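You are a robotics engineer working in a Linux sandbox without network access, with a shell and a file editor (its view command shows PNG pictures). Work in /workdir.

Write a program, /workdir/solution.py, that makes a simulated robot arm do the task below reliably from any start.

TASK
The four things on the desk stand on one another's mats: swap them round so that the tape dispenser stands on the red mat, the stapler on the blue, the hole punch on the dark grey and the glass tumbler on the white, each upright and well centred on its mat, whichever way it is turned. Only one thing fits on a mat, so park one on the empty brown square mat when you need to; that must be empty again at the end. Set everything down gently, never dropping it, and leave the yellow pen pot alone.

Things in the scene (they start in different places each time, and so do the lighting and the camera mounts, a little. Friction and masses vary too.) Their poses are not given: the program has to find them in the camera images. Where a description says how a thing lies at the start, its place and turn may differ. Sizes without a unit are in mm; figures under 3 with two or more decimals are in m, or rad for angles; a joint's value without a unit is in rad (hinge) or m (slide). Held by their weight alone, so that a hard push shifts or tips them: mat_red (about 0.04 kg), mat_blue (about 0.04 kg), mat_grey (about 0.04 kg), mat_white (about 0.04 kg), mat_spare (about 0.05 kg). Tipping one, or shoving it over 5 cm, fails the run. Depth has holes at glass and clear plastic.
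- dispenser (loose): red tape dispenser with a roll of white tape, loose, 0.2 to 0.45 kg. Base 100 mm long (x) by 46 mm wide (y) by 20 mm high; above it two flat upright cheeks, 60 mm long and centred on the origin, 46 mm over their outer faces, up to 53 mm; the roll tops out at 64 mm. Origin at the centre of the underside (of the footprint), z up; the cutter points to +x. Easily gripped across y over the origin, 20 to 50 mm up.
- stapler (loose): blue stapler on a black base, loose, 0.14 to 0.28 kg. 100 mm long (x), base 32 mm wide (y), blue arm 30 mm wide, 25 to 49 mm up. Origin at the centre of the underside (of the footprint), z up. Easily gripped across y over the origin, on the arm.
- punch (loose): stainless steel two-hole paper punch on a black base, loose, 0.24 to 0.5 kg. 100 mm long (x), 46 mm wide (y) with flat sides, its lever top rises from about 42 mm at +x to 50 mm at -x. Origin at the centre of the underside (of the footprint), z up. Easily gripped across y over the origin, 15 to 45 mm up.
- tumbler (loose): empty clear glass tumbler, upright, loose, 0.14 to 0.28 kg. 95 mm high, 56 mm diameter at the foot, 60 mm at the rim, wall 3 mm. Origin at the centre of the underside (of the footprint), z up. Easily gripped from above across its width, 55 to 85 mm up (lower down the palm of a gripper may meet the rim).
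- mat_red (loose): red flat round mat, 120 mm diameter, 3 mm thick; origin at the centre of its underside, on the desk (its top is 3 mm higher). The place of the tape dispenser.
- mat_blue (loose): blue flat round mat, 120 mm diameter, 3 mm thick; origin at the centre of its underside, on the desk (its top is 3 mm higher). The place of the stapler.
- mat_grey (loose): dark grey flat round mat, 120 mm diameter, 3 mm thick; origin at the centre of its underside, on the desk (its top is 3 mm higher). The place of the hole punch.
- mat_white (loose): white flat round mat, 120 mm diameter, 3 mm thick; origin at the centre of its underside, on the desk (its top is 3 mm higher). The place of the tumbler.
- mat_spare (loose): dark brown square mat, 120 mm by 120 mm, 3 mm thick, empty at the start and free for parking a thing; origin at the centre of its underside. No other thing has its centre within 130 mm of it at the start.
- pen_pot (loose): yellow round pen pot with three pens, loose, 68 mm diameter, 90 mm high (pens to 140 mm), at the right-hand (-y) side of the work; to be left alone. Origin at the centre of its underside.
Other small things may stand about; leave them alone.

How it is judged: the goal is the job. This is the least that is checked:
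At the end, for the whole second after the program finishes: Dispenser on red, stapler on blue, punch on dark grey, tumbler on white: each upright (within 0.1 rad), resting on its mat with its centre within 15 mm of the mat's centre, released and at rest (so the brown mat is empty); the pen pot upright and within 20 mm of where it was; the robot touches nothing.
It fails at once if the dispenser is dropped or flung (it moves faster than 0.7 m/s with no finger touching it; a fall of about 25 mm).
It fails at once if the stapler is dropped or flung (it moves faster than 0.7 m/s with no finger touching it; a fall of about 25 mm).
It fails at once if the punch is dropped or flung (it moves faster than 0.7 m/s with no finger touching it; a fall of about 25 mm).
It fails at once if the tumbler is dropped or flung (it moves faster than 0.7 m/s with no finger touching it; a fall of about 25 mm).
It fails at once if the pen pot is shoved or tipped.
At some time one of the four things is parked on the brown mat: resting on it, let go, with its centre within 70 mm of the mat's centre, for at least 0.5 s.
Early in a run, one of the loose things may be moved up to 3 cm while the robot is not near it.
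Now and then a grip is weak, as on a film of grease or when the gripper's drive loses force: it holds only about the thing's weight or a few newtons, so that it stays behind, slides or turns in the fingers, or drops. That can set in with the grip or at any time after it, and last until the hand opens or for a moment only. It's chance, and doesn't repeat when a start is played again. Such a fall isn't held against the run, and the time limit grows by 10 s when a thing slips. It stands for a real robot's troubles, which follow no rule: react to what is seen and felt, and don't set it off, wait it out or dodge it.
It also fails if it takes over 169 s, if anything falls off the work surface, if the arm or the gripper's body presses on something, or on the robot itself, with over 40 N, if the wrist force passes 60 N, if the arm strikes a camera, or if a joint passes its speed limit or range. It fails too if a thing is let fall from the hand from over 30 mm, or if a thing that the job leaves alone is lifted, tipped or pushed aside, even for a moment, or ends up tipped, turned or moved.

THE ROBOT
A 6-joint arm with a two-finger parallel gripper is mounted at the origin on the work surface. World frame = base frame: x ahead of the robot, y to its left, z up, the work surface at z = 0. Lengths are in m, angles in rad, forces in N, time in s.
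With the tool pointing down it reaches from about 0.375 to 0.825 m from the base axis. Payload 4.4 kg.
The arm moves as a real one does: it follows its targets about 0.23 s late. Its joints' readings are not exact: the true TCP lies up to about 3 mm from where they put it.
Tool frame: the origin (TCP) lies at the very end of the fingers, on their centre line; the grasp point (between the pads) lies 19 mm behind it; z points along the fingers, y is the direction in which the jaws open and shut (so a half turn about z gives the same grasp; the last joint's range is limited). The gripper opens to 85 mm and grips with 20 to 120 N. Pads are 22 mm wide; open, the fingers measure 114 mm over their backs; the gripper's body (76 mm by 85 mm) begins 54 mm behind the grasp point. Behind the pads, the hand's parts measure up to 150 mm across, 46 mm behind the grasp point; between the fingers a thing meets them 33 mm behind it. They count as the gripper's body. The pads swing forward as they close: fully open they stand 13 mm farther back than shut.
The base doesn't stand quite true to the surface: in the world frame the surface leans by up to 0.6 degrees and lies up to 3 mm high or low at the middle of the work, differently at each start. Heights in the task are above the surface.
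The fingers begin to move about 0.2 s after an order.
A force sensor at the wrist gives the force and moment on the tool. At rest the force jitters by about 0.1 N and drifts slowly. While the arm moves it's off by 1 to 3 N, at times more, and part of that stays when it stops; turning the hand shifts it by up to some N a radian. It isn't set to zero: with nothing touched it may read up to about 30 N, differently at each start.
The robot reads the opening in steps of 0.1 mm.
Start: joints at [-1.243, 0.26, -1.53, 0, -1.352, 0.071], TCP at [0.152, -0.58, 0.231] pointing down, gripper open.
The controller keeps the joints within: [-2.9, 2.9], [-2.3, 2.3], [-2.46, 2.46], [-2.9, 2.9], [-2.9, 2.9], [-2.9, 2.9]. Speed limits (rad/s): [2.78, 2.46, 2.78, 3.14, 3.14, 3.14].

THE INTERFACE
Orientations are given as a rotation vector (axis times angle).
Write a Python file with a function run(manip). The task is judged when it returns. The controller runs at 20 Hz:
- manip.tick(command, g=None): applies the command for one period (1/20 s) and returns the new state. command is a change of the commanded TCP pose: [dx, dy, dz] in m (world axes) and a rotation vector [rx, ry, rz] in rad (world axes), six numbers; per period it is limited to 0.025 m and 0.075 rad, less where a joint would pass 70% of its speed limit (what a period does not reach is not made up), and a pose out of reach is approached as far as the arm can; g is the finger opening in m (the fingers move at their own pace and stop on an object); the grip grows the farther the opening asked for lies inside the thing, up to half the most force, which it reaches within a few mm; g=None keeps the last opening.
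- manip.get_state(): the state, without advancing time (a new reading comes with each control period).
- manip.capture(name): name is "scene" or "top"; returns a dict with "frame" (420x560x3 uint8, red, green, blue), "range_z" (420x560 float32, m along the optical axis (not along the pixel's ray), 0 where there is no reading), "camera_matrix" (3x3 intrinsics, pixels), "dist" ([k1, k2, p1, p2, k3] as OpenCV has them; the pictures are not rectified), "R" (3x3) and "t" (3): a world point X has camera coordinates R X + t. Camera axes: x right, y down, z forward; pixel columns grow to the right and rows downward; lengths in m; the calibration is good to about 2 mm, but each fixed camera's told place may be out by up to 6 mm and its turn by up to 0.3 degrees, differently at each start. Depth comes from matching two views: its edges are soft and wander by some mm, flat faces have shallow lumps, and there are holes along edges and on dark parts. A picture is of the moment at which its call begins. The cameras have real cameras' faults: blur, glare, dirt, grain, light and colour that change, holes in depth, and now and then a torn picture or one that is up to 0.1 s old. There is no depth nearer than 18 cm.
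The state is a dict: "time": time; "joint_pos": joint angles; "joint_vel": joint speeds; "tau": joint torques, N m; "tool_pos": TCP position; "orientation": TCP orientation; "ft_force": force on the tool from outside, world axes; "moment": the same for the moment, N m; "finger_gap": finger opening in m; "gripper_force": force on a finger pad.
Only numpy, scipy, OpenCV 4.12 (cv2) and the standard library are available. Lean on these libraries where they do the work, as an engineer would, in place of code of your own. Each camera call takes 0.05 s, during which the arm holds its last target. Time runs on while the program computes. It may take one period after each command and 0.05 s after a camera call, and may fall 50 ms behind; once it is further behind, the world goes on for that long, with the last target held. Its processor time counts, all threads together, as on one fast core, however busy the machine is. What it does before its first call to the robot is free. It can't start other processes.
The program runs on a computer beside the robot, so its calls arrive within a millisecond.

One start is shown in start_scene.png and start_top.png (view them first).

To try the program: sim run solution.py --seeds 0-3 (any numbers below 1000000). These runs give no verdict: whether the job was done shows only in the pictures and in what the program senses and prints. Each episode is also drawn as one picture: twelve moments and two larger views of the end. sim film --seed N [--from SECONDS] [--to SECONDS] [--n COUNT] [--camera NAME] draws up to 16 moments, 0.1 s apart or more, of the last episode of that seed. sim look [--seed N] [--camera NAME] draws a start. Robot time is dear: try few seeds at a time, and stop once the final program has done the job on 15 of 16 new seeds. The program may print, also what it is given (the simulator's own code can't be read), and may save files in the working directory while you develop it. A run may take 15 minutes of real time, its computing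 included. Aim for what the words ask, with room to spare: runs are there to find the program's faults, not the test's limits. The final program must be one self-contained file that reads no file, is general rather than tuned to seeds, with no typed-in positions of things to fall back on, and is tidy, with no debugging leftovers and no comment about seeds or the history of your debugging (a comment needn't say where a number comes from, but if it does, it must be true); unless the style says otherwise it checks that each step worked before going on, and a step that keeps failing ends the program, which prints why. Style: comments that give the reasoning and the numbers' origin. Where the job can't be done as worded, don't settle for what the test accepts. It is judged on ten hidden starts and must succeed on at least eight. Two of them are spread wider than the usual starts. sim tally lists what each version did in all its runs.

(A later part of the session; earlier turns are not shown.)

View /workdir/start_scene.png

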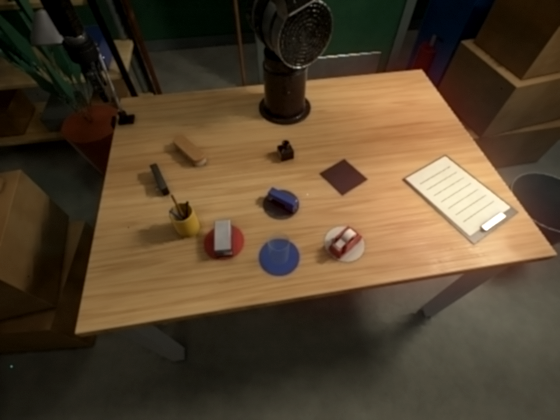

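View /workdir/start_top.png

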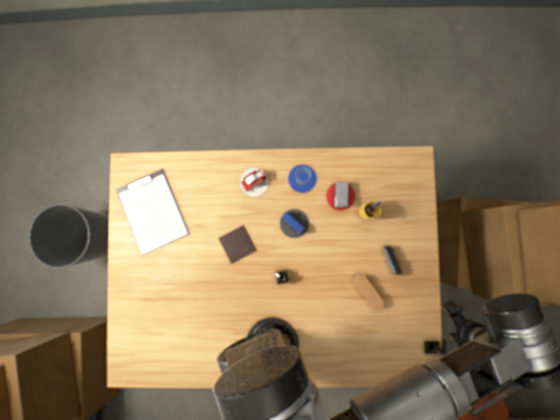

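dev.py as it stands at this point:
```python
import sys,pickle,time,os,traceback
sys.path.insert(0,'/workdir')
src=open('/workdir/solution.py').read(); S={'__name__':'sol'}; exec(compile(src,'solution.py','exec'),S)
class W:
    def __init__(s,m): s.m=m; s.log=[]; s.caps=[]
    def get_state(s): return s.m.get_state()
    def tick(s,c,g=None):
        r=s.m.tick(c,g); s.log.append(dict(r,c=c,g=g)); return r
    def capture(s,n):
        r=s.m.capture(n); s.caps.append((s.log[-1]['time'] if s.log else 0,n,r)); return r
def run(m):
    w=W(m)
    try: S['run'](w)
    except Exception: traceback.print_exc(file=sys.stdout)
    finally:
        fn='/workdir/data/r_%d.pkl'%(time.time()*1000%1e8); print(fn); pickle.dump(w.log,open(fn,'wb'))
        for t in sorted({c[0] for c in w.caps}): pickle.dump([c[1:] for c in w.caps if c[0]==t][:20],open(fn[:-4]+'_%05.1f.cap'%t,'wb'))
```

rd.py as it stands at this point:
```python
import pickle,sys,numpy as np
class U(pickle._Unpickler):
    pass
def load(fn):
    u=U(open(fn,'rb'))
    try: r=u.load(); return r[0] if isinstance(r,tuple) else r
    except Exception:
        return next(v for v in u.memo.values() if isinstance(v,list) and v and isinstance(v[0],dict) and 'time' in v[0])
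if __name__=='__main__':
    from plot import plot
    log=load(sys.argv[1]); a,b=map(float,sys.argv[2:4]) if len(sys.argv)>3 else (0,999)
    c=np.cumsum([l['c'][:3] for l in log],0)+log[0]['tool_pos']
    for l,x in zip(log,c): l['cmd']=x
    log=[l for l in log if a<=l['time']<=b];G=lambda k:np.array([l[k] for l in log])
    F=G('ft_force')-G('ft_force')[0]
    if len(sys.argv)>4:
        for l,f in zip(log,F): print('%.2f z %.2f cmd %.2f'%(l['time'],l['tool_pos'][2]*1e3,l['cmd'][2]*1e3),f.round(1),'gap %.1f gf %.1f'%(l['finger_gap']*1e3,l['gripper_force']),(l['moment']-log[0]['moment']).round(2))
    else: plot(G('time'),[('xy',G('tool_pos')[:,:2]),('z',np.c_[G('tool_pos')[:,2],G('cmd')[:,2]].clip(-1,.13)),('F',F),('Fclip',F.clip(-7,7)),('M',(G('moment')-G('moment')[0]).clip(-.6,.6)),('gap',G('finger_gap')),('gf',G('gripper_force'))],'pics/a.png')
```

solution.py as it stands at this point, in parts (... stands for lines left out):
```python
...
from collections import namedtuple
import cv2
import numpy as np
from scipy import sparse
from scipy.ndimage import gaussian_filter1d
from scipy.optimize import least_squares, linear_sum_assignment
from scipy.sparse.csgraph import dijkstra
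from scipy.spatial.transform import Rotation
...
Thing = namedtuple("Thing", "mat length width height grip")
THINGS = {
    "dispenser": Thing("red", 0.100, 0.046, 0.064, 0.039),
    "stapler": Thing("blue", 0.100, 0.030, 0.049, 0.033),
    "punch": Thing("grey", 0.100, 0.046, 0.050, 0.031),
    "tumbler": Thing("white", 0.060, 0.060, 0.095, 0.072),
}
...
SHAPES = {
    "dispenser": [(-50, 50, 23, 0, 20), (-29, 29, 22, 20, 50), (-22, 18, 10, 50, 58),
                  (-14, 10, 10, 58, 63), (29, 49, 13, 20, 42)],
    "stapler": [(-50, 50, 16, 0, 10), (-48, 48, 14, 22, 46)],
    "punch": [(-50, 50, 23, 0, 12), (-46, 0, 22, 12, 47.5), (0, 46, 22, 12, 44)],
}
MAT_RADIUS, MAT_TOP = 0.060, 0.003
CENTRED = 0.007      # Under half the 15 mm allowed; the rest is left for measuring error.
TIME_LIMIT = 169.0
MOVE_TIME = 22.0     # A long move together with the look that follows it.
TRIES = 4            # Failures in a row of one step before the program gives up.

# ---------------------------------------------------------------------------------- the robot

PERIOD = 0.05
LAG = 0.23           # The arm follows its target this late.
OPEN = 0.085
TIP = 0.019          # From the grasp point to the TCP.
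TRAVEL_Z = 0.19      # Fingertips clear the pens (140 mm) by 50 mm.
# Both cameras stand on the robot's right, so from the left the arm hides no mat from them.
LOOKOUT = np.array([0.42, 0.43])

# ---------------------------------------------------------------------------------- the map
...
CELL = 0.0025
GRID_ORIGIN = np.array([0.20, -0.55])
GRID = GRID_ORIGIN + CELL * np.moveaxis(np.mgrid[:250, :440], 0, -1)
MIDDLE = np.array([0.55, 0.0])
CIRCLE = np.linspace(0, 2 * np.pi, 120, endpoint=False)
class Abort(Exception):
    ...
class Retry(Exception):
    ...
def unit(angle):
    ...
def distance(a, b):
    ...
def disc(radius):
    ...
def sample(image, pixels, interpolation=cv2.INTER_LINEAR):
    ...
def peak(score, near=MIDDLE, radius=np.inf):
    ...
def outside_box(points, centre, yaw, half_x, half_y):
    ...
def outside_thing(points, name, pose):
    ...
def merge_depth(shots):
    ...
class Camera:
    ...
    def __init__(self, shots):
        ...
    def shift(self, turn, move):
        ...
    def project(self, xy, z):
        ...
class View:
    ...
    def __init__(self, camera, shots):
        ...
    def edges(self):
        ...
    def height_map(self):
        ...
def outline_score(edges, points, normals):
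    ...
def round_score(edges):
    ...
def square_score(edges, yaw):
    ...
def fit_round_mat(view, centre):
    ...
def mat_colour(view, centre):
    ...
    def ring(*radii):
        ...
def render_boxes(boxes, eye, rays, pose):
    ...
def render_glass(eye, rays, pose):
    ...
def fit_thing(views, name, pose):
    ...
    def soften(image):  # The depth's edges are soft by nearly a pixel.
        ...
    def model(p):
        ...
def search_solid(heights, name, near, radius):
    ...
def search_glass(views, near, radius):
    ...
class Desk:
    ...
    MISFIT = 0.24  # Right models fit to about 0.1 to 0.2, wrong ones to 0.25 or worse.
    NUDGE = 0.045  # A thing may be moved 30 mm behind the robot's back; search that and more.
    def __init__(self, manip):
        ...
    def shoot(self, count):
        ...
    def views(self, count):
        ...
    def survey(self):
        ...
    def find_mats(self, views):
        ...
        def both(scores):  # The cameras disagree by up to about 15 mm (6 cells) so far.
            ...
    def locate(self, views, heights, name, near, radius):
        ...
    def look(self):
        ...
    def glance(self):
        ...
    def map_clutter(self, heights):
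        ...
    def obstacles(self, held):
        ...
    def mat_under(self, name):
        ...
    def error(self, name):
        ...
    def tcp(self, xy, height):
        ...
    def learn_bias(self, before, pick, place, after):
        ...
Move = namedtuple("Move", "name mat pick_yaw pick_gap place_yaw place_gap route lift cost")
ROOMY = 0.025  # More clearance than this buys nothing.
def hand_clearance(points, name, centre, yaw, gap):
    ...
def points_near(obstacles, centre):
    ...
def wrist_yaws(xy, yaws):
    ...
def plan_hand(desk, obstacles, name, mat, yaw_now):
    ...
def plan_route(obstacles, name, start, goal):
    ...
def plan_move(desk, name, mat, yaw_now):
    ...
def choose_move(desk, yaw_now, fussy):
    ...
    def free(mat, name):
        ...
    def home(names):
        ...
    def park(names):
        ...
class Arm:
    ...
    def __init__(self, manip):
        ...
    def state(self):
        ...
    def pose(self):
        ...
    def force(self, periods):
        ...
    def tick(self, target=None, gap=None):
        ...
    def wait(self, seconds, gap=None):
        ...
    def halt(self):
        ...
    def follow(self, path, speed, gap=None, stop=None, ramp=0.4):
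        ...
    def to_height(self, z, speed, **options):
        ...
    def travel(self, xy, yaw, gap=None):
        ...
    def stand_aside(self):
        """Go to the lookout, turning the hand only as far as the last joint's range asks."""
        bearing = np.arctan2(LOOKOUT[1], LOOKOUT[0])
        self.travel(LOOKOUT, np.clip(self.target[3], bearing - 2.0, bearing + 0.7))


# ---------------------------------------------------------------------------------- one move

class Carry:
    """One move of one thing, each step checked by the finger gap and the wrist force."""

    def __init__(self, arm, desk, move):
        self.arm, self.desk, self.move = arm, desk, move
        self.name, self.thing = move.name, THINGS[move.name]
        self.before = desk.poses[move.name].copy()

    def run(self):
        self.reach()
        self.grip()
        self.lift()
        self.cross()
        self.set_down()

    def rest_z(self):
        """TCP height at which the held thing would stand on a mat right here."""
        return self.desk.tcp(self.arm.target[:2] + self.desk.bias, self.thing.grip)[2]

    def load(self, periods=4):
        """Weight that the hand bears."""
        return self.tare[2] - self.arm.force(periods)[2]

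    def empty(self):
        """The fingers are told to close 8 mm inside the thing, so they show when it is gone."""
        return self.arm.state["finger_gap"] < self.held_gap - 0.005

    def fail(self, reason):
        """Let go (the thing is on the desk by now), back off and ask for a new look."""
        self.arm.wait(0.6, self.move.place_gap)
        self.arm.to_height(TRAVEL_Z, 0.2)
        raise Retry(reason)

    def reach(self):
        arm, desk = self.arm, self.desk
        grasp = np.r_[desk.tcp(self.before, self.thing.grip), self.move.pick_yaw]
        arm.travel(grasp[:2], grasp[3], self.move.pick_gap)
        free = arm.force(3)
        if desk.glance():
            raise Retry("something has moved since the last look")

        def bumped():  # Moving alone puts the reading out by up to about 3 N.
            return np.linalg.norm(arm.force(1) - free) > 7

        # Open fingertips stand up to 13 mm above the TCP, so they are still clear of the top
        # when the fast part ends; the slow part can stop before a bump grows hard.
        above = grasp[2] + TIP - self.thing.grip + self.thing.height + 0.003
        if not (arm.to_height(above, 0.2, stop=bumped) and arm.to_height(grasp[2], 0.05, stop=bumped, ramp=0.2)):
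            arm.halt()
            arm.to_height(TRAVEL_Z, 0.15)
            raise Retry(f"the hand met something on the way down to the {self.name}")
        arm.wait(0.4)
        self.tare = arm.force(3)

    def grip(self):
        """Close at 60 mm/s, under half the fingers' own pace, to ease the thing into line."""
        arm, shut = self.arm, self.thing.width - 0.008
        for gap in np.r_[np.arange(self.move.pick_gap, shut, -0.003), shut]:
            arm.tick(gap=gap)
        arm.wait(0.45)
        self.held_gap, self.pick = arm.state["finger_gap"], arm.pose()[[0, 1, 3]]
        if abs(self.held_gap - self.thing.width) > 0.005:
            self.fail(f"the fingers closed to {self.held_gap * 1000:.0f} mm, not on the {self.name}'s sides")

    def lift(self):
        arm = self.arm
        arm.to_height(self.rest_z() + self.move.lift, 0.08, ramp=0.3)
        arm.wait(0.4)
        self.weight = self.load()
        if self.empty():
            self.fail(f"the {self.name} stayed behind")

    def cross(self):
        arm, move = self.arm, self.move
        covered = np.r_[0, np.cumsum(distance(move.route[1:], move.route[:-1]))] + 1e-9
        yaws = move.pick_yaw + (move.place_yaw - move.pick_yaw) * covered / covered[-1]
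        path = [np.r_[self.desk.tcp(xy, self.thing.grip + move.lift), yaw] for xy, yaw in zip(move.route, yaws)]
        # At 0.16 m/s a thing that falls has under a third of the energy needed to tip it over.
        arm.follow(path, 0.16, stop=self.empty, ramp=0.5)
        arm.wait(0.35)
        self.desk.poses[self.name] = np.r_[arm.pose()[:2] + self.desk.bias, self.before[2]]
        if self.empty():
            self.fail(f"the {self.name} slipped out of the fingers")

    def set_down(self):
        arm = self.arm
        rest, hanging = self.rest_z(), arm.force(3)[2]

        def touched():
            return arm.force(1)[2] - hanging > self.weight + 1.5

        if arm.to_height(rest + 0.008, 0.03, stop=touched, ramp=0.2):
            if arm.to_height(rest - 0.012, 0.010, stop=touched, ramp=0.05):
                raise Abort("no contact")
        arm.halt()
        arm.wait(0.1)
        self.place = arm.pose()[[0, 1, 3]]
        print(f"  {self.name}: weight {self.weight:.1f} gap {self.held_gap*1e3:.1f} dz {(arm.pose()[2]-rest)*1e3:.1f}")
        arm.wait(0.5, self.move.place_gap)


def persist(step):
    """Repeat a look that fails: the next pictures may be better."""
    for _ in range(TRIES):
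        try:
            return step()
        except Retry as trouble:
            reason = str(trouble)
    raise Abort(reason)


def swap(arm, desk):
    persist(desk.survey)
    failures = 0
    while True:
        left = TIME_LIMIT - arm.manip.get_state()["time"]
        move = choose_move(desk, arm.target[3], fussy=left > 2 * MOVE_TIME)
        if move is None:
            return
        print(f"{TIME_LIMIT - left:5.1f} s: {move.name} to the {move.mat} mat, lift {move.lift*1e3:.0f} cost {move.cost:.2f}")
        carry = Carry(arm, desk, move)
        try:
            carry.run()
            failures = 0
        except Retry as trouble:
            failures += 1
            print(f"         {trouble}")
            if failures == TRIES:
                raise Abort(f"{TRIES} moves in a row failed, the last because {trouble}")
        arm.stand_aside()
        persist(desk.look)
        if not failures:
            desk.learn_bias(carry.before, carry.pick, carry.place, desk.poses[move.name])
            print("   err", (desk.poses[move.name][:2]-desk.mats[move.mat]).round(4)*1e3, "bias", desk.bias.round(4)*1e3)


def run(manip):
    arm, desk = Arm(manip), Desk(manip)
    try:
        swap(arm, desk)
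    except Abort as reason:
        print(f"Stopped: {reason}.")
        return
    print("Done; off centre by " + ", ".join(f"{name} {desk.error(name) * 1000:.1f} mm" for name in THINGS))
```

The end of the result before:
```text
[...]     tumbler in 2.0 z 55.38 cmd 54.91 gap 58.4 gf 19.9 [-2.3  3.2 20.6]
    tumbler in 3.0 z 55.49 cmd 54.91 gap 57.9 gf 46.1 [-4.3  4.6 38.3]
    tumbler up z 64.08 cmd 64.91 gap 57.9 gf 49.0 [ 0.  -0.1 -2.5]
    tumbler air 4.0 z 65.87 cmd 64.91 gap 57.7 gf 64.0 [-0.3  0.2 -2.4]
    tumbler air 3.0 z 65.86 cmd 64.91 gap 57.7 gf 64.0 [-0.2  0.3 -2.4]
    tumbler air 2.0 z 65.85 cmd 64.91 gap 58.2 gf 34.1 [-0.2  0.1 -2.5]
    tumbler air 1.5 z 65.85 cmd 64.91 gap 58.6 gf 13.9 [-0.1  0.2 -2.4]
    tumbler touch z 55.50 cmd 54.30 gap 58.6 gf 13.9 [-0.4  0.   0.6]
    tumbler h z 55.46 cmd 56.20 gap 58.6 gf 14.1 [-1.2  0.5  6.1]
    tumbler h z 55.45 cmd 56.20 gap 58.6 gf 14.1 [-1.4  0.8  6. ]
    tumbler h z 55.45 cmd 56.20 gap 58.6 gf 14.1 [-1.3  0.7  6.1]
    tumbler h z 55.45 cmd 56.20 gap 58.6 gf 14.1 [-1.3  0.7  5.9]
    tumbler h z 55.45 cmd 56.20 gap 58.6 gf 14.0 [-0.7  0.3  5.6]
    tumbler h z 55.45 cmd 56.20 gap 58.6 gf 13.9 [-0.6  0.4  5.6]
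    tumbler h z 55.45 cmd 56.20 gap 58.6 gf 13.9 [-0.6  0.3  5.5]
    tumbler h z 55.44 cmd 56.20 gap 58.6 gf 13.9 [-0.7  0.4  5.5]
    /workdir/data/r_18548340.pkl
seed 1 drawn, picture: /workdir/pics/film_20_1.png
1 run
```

```bash
cd /workdir; python3 - <<'E'
s=open('solution.py').read()
a=s.index("class Carry:"); b=s.index("def persist(step)")
s=s[:a]+'''class Carry:
    """One move of one thing, each step checked by the fingers' gap and force and by the wrist.

    The arm is stiff: against a firmly held thing the force grows by some 70 N for each mm
    of travel, and closing pads, which swing forward, press a thing down with three quarters
    of their grip. So the grip is light whenever the thing is near the desk, where the pads
    can then slide before the force gets large, and full only in the air.
    """

    def __init__(self, arm, desk, move):
        self.arm, self.desk, self.move = arm, desk, move
        self.name, self.thing = move.name, THINGS[move.name]
        self.before = desk.poses[move.name].copy()

    def run(self, glance):
        self.reach(glance)
        self.grip()
        self.lift()
        self.cross()
        self.set_down()

    def rest_z(self):
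        """TCP height at which the held thing would stand on a mat right here."""
        return self.desk.tcp(self.arm.target[:2] + self.desk.bias, self.thing.grip)[2]

    def empty(self):
        return self.arm.state["gripper_force"] < 0.5 and self.arm.state["finger_gap"] < self.held_gap - 0.002

    def weak(self):
        """A sound full grip reads 56 to 66 N; a failing one about half that or less."""
        return self.arm.state["gripper_force"] < 42

    def give_up(self, reason):
        """Let go (the thing is on the desk by now), back off and ask for a new look."""
        self.arm.wait(0.5, self.move.place_gap)
        self.arm.to_height(TRAVEL_Z, 0.2)
        raise Retry(reason)

    def reach(self, glance):
        arm, desk = self.arm, self.desk
        sunk = 0 if desk.mat_under(self.name) else MAT_TOP
        grasp = np.r_[desk.tcp(self.before, self.thing.grip - sunk), self.move.pick_yaw]
        arm.travel(grasp[:2], grasp[3], self.move.pick_gap)
        free = arm.force(3)
        if glance and desk.glance():
            raise Retry("something has moved since the last look")

        def bumped():  # Moving alone puts the reading out by up to about 3 N.
            return np.linalg.norm(arm.force(1) - free) > 7

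        # Open fingertips stand up to 13 mm above the TCP, so they are still clear of the top
        # when the fast part ends; the slow part gives a bump time to be noticed.
        above = grasp[2] + TIP - self.thing.grip + self.thing.height + 0.003
        if not (arm.to_height(above, 0.2, stop=bumped) and arm.to_height(grasp[2], 0.05, stop=bumped, ramp=0.2)):
            arm.halt()
            arm.to_height(TRAVEL_Z, 0.15)
            raise Retry(f"the hand met something on the way down to the {self.name}")
        arm.wait(0.35)
        self.tare = arm.force(3)[2]

    def grip(self):
        """Close at 60 mm/s, under half the fingers' own pace, to ease the thing into line; then
        creep until the pads feel it. They act 0.2 s late, which adds 0.6 mm, or 15 to 20 N."""
        arm, width = self.arm, self.thing.width
        for gap in np.arange(self.move.pick_gap, width + 0.001, -0.003):
            arm.tick(gap=gap)
        for gap in np.arange(width + 0.0008, width - 0.005, -0.00015):
            arm.tick(gap=gap)
            if arm.state["gripper_force"] > 4 and arm.state["finger_gap"] < width + 0.001:
                break
        else:
            self.give_up(f"the fingers did not find the {self.name}'s sides")
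        self.held_gap, self.pick = arm.state["finger_gap"], arm.pose()[[0, 1, 3]]

    def lift(self):
        """Squeeze once the thing is off its mat. Asking for 8 mm less than its width gives the
        full grip, and makes the gap show at once when the thing is gone."""
        arm = self.arm
        arm.to_height(arm.target[2] + 0.006, 0.04, ramp=0.1)
        arm.to_height(self.rest_z() + self.move.lift, 0.08, gap=self.thing.width - 0.008, ramp=0.2)
        arm.wait(0.35)
        self.weight = max(self.tare - arm.force(3)[2], 1.4)  # The lightest thing is 0.14 kg.
        self.check_grip()

    def check_grip(self):
        """A thing in a failing grip is put down where it is, to be taken afresh."""
        arm = self.arm
        if self.weak():
            arm.wait(0.25)  # For the lagging arm to come to a stop.
            self.desk.poses[self.name] = np.r_[arm.pose()[:2] + self.desk.bias, self.before[2]]
            if self.empty():
                self.give_up(f"the {self.name} slipped out of the fingers")
            self.lower()
            self.give_up(f"the grip on the {self.name} went weak")

    def cross(self):
        arm, move = self.arm, self.move
        covered = np.r_[0, np.cumsum(distance(move.route[1:], move.route[:-1]))] + 1e-9
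        yaws = move.pick_yaw + (move.place_yaw - move.pick_yaw) * covered / covered[-1]
        path = [np.r_[self.desk.tcp(xy, self.thing.grip + move.lift), yaw] for xy, yaw in zip(move.route, yaws)]
        # At 0.16 m/s a thing that falls has under a third of the energy needed to tip it over.
        arm.follow(path, 0.16, stop=self.weak, ramp=0.5)
        self.check_grip()

    def ease(self):
        """Open by 0.05 mm a period until the grip is down to about 17 N, still some four times
        what the heaviest thing needs. The fingers' delay takes off the last 8 N."""
        arm = self.arm
        for gap in arm.state["finger_gap"] + np.arange(0.0002, 0.0015, 0.00005):
            if arm.state["gripper_force"] < 25:
                break
            arm.tick(gap=gap)

    def lower(self):
        """Come down until the wrist no longer bears the thing."""
        arm, rest = self.arm, self.rest_z()
        if arm.target[2] > rest + 0.055:  # From a high carry, first get down to a low one's height.
            arm.to_height(rest + 0.05, 0.08, stop=self.empty)
        self.ease()
        hanging = arm.force(3)[2]

        def pressing(force):
            return lambda: arm.force(1)[2] - hanging > force or arm.state["gripper_force"] < 0.5

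        # The surface's height is known to about 3 mm, so the last 6 mm are taken at a crawl.
        if not arm.to_height(rest + 0.006, 0.03, stop=pressing(self.weight + 1.5), ramp=0.2):
            arm.halt()
        if arm.pose()[2] > rest + 0.006 and pressing(self.weight)():
            # Touching early, it has slid or swung in the fingers: press on lightly to level it.
            arm.to_height(rest + 0.003, 0.008, stop=pressing(self.weight + 10), ramp=0.05)
        for _ in range(TRIES):
            arm.to_height(rest - 0.010, 0.005, stop=pressing(0.7 * self.weight + 0.2), ramp=0.05)
            arm.halt()
            arm.wait(0.1)
            if pressing(0.6 * self.weight)():
                return
        raise Abort(f"the {self.name} does not come to rest where the desk should be")

    def set_down(self):
        arm = self.arm
        self.lower()
        self.place = arm.pose()[[0, 1, 3]]
        self.desk.poses[self.name] = np.r_[self.place[:2] + self.desk.bias, self.before[2]]
        print(f"  {self.name}: weight {self.weight:.1f} gap {self.held_gap*1e3:.1f} gf {arm.state['gripper_force']:.0f} F {arm.force(1)[2]-self.tare:.1f} dz {(arm.pose()[2]-self.rest_z())*1e3:.1f}")
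        arm.wait(0.4, self.move.place_gap)


'''+s[b:]
s=s.replace("carry.run()","carry.run(glance=True)").replace("LAG = 0.23           # The arm follows its target this late.\n","")
open('solution.py','w').write(s)
E
sim run dev.py --seeds 2-5
```

```text
seed 2: ran (110.34 s, 3.04 s of it while the program computed)
  peaks (forces smoothed over 0.04 s; joint_speed as a share of its limit): {'wrist_N': 25.99, 'joint_speed': 0.5}
  printed:
      1.5 s: punch to the spare mat, lift 41 cost 0.62
             the grip on the punch went weak
     19.1 s: stapler to the blue mat, lift 38 cost 0.65
      stapler: weight 1.9 gap 29.9 gf 13 F 20.5 dz 1.0
       err [6.9 1.4] bias [5.2 2.1]
     37.0 s: tumbler to the white mat, lift 45 cost 1.66
             the grip on the tumbler went weak
     52.7 s: tumbler to the white mat, lift 45 cost 1.64
      tumbler: weight 2.5 gap 58.2 gf 13 F 12.6 dz 0.3
       err [-0.6  1.1] bias [4.9 3.1]
     69.9 s: dispenser to the red mat, lift 47 cost 0.79
      dispenser: weight 2.7 gap 46.4 gf 18 F 26.0 dz 0.9
       err [ 1.3 -1.1] bias [5.5 2.6]
     87.8 s: punch to the grey mat, lift 82 cost 1.35
      punch: weight 2.4 gap 46.4 gf 19 F 15.0 dz -0.1
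       err [0.5 1.7] bias [6.1 2.8]
    Done; off centre by dispenser 1.5 mm, stapler 7.0 mm, punch 1.7 mm, tumbler 1.2 mm
    /workdir/data/r_18841100.pkl
seed 3: ran (106.82 s, 2.82 s of it while the program computed)
  peaks (forces smoothed over 0.04 s; joint_speed as a share of its limit): {'wrist_N': 23.56, 'joint_speed': 0.41}
  printed:
      1.4 s: punch to the spare mat, lift 41 cost 0.64
      punch: weight 3.7 gap 46.1 gf 13 F 1.9 dz 6.5
       err [ 3.8 -1.5] bias [2.9 0.8]
     18.6 s: dispenser to the red mat, lift 47 cost 0.87
      dispenser: weight 2.5 gap 46.1 gf 14 F 21.2 dz 0.3
       err [-0.5 -0.6] bias [2.9 0.8]
     36.3 s: punch to the grey mat, lift 41 cost 0.60
      punch: weight 3.5 gap 46.8 gf 13 F 11.8 dz 1.6
       err [-1.  -1.2] bias [3.1 0.4]
     52.1 s: stapler to the spare mat, lift 38 cost 0.70
      stapler: weight 2.6 gap 30.2 gf 18 F 23.3 dz 0.7
       err [ 3.9 -5.9] bias [ 4.2 -0.7]
     69.7 s: tumbler to the white mat, lift 45 cost 1.65
      tumbler: weight 2.5 gap 58.7 gf 15 F 14.6 dz 1.0
       err [-1.  -1.4] bias [ 3.8 -0.9]
     87.6 s: stapler to the blue mat, lift 38 cost 0.66
      stapler: weight 2.4 gap 30.1 gf 15 F 20.5 dz 0.1
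       err [-1.6 -0.2] bias [ 3.5 -1.1]
    Done; off centre by dispenser 0.5 mm, stapler 1.6 mm, punch 1.9 mm, tumbler 1.7 mm
    /workdir/data/r_18828106.pkl
seed 4: ran (106.5 s, 2.65 s of it while the program computed)
  peaks (forces smoothed over 0.04 s; joint_speed as a share of its limit): {'wrist_N': 31.08, 'joint_speed': 0.42}
  printed:
      1.4 s: stapler to the spare mat, lift 38 cost 0.55
      stapler: weight 1.8 gap 29.9 gf 12 F 6.2 dz 0.8
       err [ 0.6 -1.3] bias [ 0.3 -0.2]
     18.9 s: tumbler to the white mat, lift 45 cost 1.58
      tumbler: weight 1.4 gap 58.8 gf 15 F 16.3 dz 0.5
       err [-0.2 -2.1] bias [ 0.3 -1. ]
     36.5 s: stapler to the blue mat, lift 38 cost 0.74
      stapler: weight 2.0 gap 30.1 gf 15 F 17.0 dz 0.7
       err [-1.6 -1.1] bias [-0.6 -0.5]
     55.0 s: punch to the spare mat, lift 41 cost 0.58
      punch: weight 4.2 gap 46.3 gf 12 F 8.8 dz 0.8
       err [1.3 1. ] bias [-0.7  0.2]
     71.9 s: dispenser to the red mat, lift 47 cost 0.74
      dispenser: weight 4.2 gap 46.1 gf 15 F 30.9 dz 0.4
       err [-0.8 -0.2] bias [-0.7  0.3]
     89.0 s: punch to the grey mat, lift 41 cost 0.57
      punch: weight 4.3 gap 46.2 gf 16 F 17.6 dz 0.4
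       err [1.  1.9] bias [-1.   0.5]
    Done; off centre by dispenser 0.4 mm, stapler 1.9 mm, punch 2.2 mm, tumbler 2.4 mm
    /workdir/data/r_18828595.pkl
seed 5: ran (112.27 s, 2.92 s of it while the program computed)
  peaks (forces smoothed over 0.04 s; joint_speed as a share of its limit): {'wrist_N': 33.66, 'joint_speed': 0.44}
  printed:
      1.5 s: punch to the spare mat, lift 41 cost 0.67
      punch: weight 4.5 gap 46.1 gf 14 F 12.5 dz 1.3
       err [ 1.5 -0.9] bias [1.  0.2]
     18.8 s: stapler to the blue mat, lift 38 cost 0.64
      stapler: weight 1.4 gap 30.1 gf 15 F 33.2 dz 0.9
       err [-0.5  0.2] bias [1.  0.3]
     36.8 s: punch to the grey mat, lift 41 cost 0.96
      punch: weight 4.5 gap 46.3 gf 18 F 19.2 dz -0.3
       err [-0.5 -4.4] bias [1.1 0.3]
     57.8 s: dispenser to the spare mat, lift 47 cost 0.88
      dispenser: weight 2.7 gap 46.3 gf 11 F 7.2 dz 0.9
       err [-1.4  1.3] bias [0.8 0.6]
     76.5 s: tumbler to the white mat, lift 45 cost 1.73
      tumbler: weight 1.6 gap 58.3 gf 14 F 14.1 dz -0.0
       err [-0.5 -2.3] bias [ 1.  -0.2]
     94.5 s: dispenser to the red mat, lift 47 cost 0.60
      dispenser: weight 2.6 gap 46.1 gf 15 F 19.5 dz 0.3
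       err [ 1.3 -0.8] bias [ 1.1 -0.1]
    Done; off centre by dispenser 1.5 mm, stapler 0.8 mm, punch 4.6 mm, tumbler 2.4 mm
    /workdir/data/r_18837395.pkl
seed 2 drawn, picture: /workdir/pics/film_24_2.png
seed 3 drawn, picture: /workdir/pics/film_24_3.png
seed 4 drawn, picture: /workdir/pics/film_24_4.png
seed 5 drawn, picture: /workdir/pics/film_24_5.png
4 run
```

```bash
cd /workdir; python3 rd.py data/r_18841100.pkl 6 52; cp pics/a.png pics/b.png; python3 rd.py data/r_18828106.pkl 6 18; python3 rd.py data/r_18828106.pkl 12 15.5 t
```

View /workdir/pics/b.png

View /workdir/pics/film_24_2.png

```text
12.01 z 56.67 cmd 53.60 [0. 0. 0.] gap 44.9 gf 67.9 [0. 0. 0.]
12.06 z 56.93 cmd 53.60 [-0.4 -0.3  0.4] gap 44.9 gf 67.9 [-0.01 -0.01 -0.  ]
12.11 z 57.08 cmd 53.60 [-0.2 -0.3  1.1] gap 44.9 gf 67.9 [-0.02 -0.01 -0.01]
12.16 z 57.15 cmd 53.60 [-0.2 -0.6  0.7] gap 44.9 gf 68.0 [-0.03 -0.01  0.  ]
12.21 z 57.17 cmd 53.60 [-0.7 -0.5  1.2] gap 44.9 gf 68.0 [-0.03 -0.   -0.01]
12.26 z 57.13 cmd 53.60 [-0.4 -0.3  1.3] gap 44.9 gf 68.0 [-0.03 -0.01 -0.01]
12.31 z 57.08 cmd 53.60 [-0.5 -0.2  0.8] gap 44.9 gf 68.0 [-0.01 -0.03 -0.01]
12.36 z 57.00 cmd 53.60 [-0.4 -0.2  0.7] gap 44.9 gf 68.0 [-0.01  0.01 -0.01]
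12.41 z 56.75 cmd 53.60 [-0.1 -0.2  1. ] gap 44.9 gf 68.0 [ 0.01 -0.03 -0.01]
12.46 z 56.25 cmd 53.60 [-0.2 -0.   0.6] gap 44.9 gf 68.0 [ 0.02 -0.03 -0.01]
12.51 z 55.60 cmd 53.60 [-0.6  0.2  0.7] gap 45.0 gf 58.2 [ 0.01 -0.   -0.  ]
12.56 z 54.99 cmd 53.60 [-0.2  0.1  0.6] gap 45.3 gf 42.7 [ 0.02 -0.   -0.  ]
12.61 z 54.52 cmd 53.60 [-0.4  0.1  0.3] gap 45.3 gf 39.9 [ 0.02  0.01 -0.01]
12.66 z 54.28 cmd 53.60 [-0.5 -0.   0.5] gap 45.4 gf 37.5 [ 0.01 -0.   -0.01]
12.71 z 54.24 cmd 53.60 [-0.5  0.1  0.5] gap 45.4 gf 35.0 [ 0.01  0.   -0.01]
12.76 z 54.33 cmd 53.60 [-0.6 -0.   0.5] gap 45.4 gf 32.5 [ 0.01 -0.   -0.01]
12.81 z 54.44 cmd 53.60 [-0.5  0.1  0.8] gap 45.5 gf 30.0 [ 0.01 -0.01 -0.01]
12.86 z 54.51 cmd 53.60 [-0.5  0.1  0.6] gap 45.5 gf 27.6 [ 0.01 -0.01 -0.01]
12.91 z 54.54 cmd 53.60 [-0.4  0.3  0.6] gap 45.5 gf 25.1 [ 0.02 -0.01 -0.  ]
12.96 z 54.47 cmd 53.60 [-0.4  0.1  0.6] gap 45.7 gf 22.6 [ 0.03  0.   -0.01]
13.01 z 54.40 cmd 53.48 [-0.4  0.1  0.6] gap 45.7 gf 20.1 [ 0.01 -0.   -0.01]
13.06 z 54.32 cmd 52.99 [-0.5  0.1  0.4] gap 45.7 gf 17.6 [ 0.01  0.   -0.01]
13.11 z 54.27 cmd 52.02 [-0.5  0.   0.5] gap 45.8 gf 15.1 [ 0.03  0.01 -0.01]
13.16 z 54.20 cmd 50.68 [-0.6  0.2  0.5] gap 45.8 gf 12.6 [ 0.02  0.01 -0.02]
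13.21 z 54.15 cmd 49.22 [-0.7  0.3  0.7] gap 45.8 gf 12.6 [ 0.02  0.   -0.01]
13.26 z 54.04 cmd 47.77 [-0.8 -0.1  0.3] gap 45.8 gf 12.6 [ 0.02  0.01 -0.01]
13.31 z 53.88 cmd 46.31 [-0.7  0.1  0.7] gap 45.8 gf 12.6 [ 0.02  0.   -0.01]
13.36 z 53.70 cmd 44.85 [-0.4  0.1  0.9] gap 45.8 gf 12.6 [ 0.02  0.01 -0.01]
13.41 z 53.20 cmd 43.39 [-0.3 -0.1  0.9] gap 45.8 gf 12.6 [ 0.02 -0.   -0.01]
13.46 z 52.19 cmd 41.93 [-0.1  0.1  1.1] gap 45.8 gf 12.6 [ 0.02 -0.01 -0.01]
13.51 z 50.61 cmd 40.47 [-0.   0.4  0.8] gap 45.8 gf 12.6 [ 0.03 -0.   -0.01]
13.56 z 48.55 cmd 39.02 [-0.5  0.   0.2] gap 45.8 gf 12.6 [ 0.02 -0.01 -0.01]
13.61 z 46.23 cmd 37.56 [-0.4 -0.1  0. ] gap 45.8 gf 12.6 [ 0.01 -0.   -0.  ]
13.66 z 43.81 cmd 36.10 [-0.3  0.1  0.8] gap 45.8 gf 12.6 [ 0.01  0.   -0.01]
13.71 z 41.55 cmd 34.64 [-0.6 -0.1  0.4] gap 45.8 gf 12.6 [ 0.01  0.   -0.01]
13.76 z 39.51 cmd 33.18 [-0.9 -0.3  0.9] gap 45.8 gf 12.6 [ 0.01  0.01 -0.01]
13.81 z 37.76 cmd 31.72 [-0.8 -0.3  0.8] gap 45.8 gf 12.6 [ 0.01  0.   -0.01]
13.86 z 36.28 cmd 30.27 [-0.5 -0.3  0.5] gap 45.8 gf 12.6 [ 0.02 -0.   -0.01]
13.91 z 34.99 cmd 28.81 [-0.4  0.1  0.5] gap 45.8 gf 12.6 [ 0.02  0.   -0.02]
13.96 z 33.82 cmd 27.35 [-0.5  0.2  0.9] gap 45.8 gf 12.6 [ 0.02 -0.   -0.01]
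14.01 z 32.67 cmd 25.89 [-0.5  0.1  0.9] gap 45.8 gf 12.6 [ 0.02 -0.01 -0.01]
14.06 z 31.44 cmd 24.43 [-1.1  0.2  1. ] gap 45.8 gf 12.6 [ 0.02 -0.01 -0.01]
14.11 z 30.14 cmd 22.97 [-0.7  0.4  0.7] gap 45.8 gf 12.6 [ 0.02 -0.01  0.01]
14.16 z 28.71 cmd 21.52 [-0.7  0.3  0.9] gap 45.8 gf 12.6 [ 0.02 -0.01 -0.02]
14.21 z 27.22 cmd 20.18 [-0.5 -0.   0.8] gap 45.8 gf 12.6 [ 0.01 -0.01 -0.01]
14.26 z 25.65 cmd 19.21 [-0.5  0.1  0.4] gap 45.8 gf 12.6 [ 0.02 -0.   -0.01]
14.31 z 24.08 cmd 18.72 [-0.2  0.2  0.5] gap 45.8 gf 12.6 [ 0.02 -0.   -0.01]
14.36 z 22.57 cmd 18.60 [-0.3 -0.   0.6] gap 45.8 gf 12.6 [ 0.01 -0.01 -0.02]
14.41 z 21.25 cmd 18.48 [-0.2 -0.1  0.5] gap 45.8 gf 12.6 [ 0.01 -0.01 -0.01]
14.46 z 20.19 cmd 18.23 [-0.4  0.1  0.5] gap 45.8 gf 12.6 [ 0.02  0.   -0.01]
14.51 z 19.54 cmd 17.98 [ 0.7 -0.1  7. ] gap 45.8 gf 13.2 [ 0.04  0.02 -0.  ]
14.56 z 19.19 cmd 19.56 [ 0.4 -0.8  6.5] gap 45.8 gf 13.1 [-0.08  0.05  0.02]
14.61 z 19.10 cmd 19.56 [-0.6 -1.   6. ] gap 45.8 gf 13.1 [-0.14  0.24  0.04]
14.66 z 19.11 cmd 19.56 [-0.8 -0.9  5.9] gap 45.8 gf 13.1 [-0.11  0.26  0.04]
14.71 z 19.11 cmd 19.56 [-0.8 -0.9  5.8] gap 45.8 gf 13.1 [-0.12  0.25  0.04]
14.76 z 19.11 cmd 19.56 [-0.5 -0.2  5.5] gap 45.8 gf 13.0 [ 0.03  0.18 -0.  ]
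14.81 z 19.11 cmd 19.56 [-0.6 -0.2  5.6] gap 45.8 gf 13.0 [ 0.04  0.17 -0.01]
14.86 z 19.03 cmd 19.56 [0.5 0.2 6.8] gap 45.8 gf 13.1 [ 0.18  0.02 -0.04]
14.91 z 18.75 cmd 19.56 [-0.8  0.1  4.2] gap 51.7 gf 0.0 [ 0.02  0.01 -0.01]
14.96 z 18.49 cmd 19.56 [-0.7  0.3  3.9] gap 59.0 gf 0.0 [ 0.01  0.02 -0.01]
15.01 z 18.30 cmd 19.56 [-0.8 -0.1  3.7] gap 66.2 gf 0.0 [ 0.01  0.02 -0.01]
15.06 z 18.25 cmd 19.56 [-0.8 -0.   4. ] gap 69.8 gf 0.0 [ 0.01  0.02 -0.01]
15.11 z 18.26 cmd 19.79 [-0.7  0.1  3.9] gap 70.0 gf 0.0 [ 0.02  0.02 -0.  ]
15.16 z 18.25 cmd 20.86 [-0.7 -0.   4. ] gap 70.0 gf 0.0 [ 0.02  0.01 -0.  ]
15.21 z 18.32 cmd 23.53 [-0.8  0.1  3.9] gap 70.0 gf 0.0 [ 0.01  0.   -0.02]
15.26 z 18.65 cmd 28.40 [-0.8  0.1  3.7] gap 70.0 gf 0.0 [ 0.03  0.01 -0.01]
15.31 z 19.41 cmd 35.71 [-0.9  0.   3.6] gap 70.0 gf 0.0 [ 0.02  0.02 -0.01]
15.36 z 20.89 cmd 45.21 [0.2 0.3 3.7] gap 70.0 gf 0.0 [ 0.03 -0.03 -0.01]
15.41 z 23.50 cmd 56.32 [-0.1  0.4  3.2] gap 70.0 gf 0.0 [ 0.01  0.01 -0.01]
15.46 z 27.54 cmd 68.26 [-0.4 -0.1  3.1] gap 70.0 gf 0.0 [ 0.02  0.01 -0.01]
```

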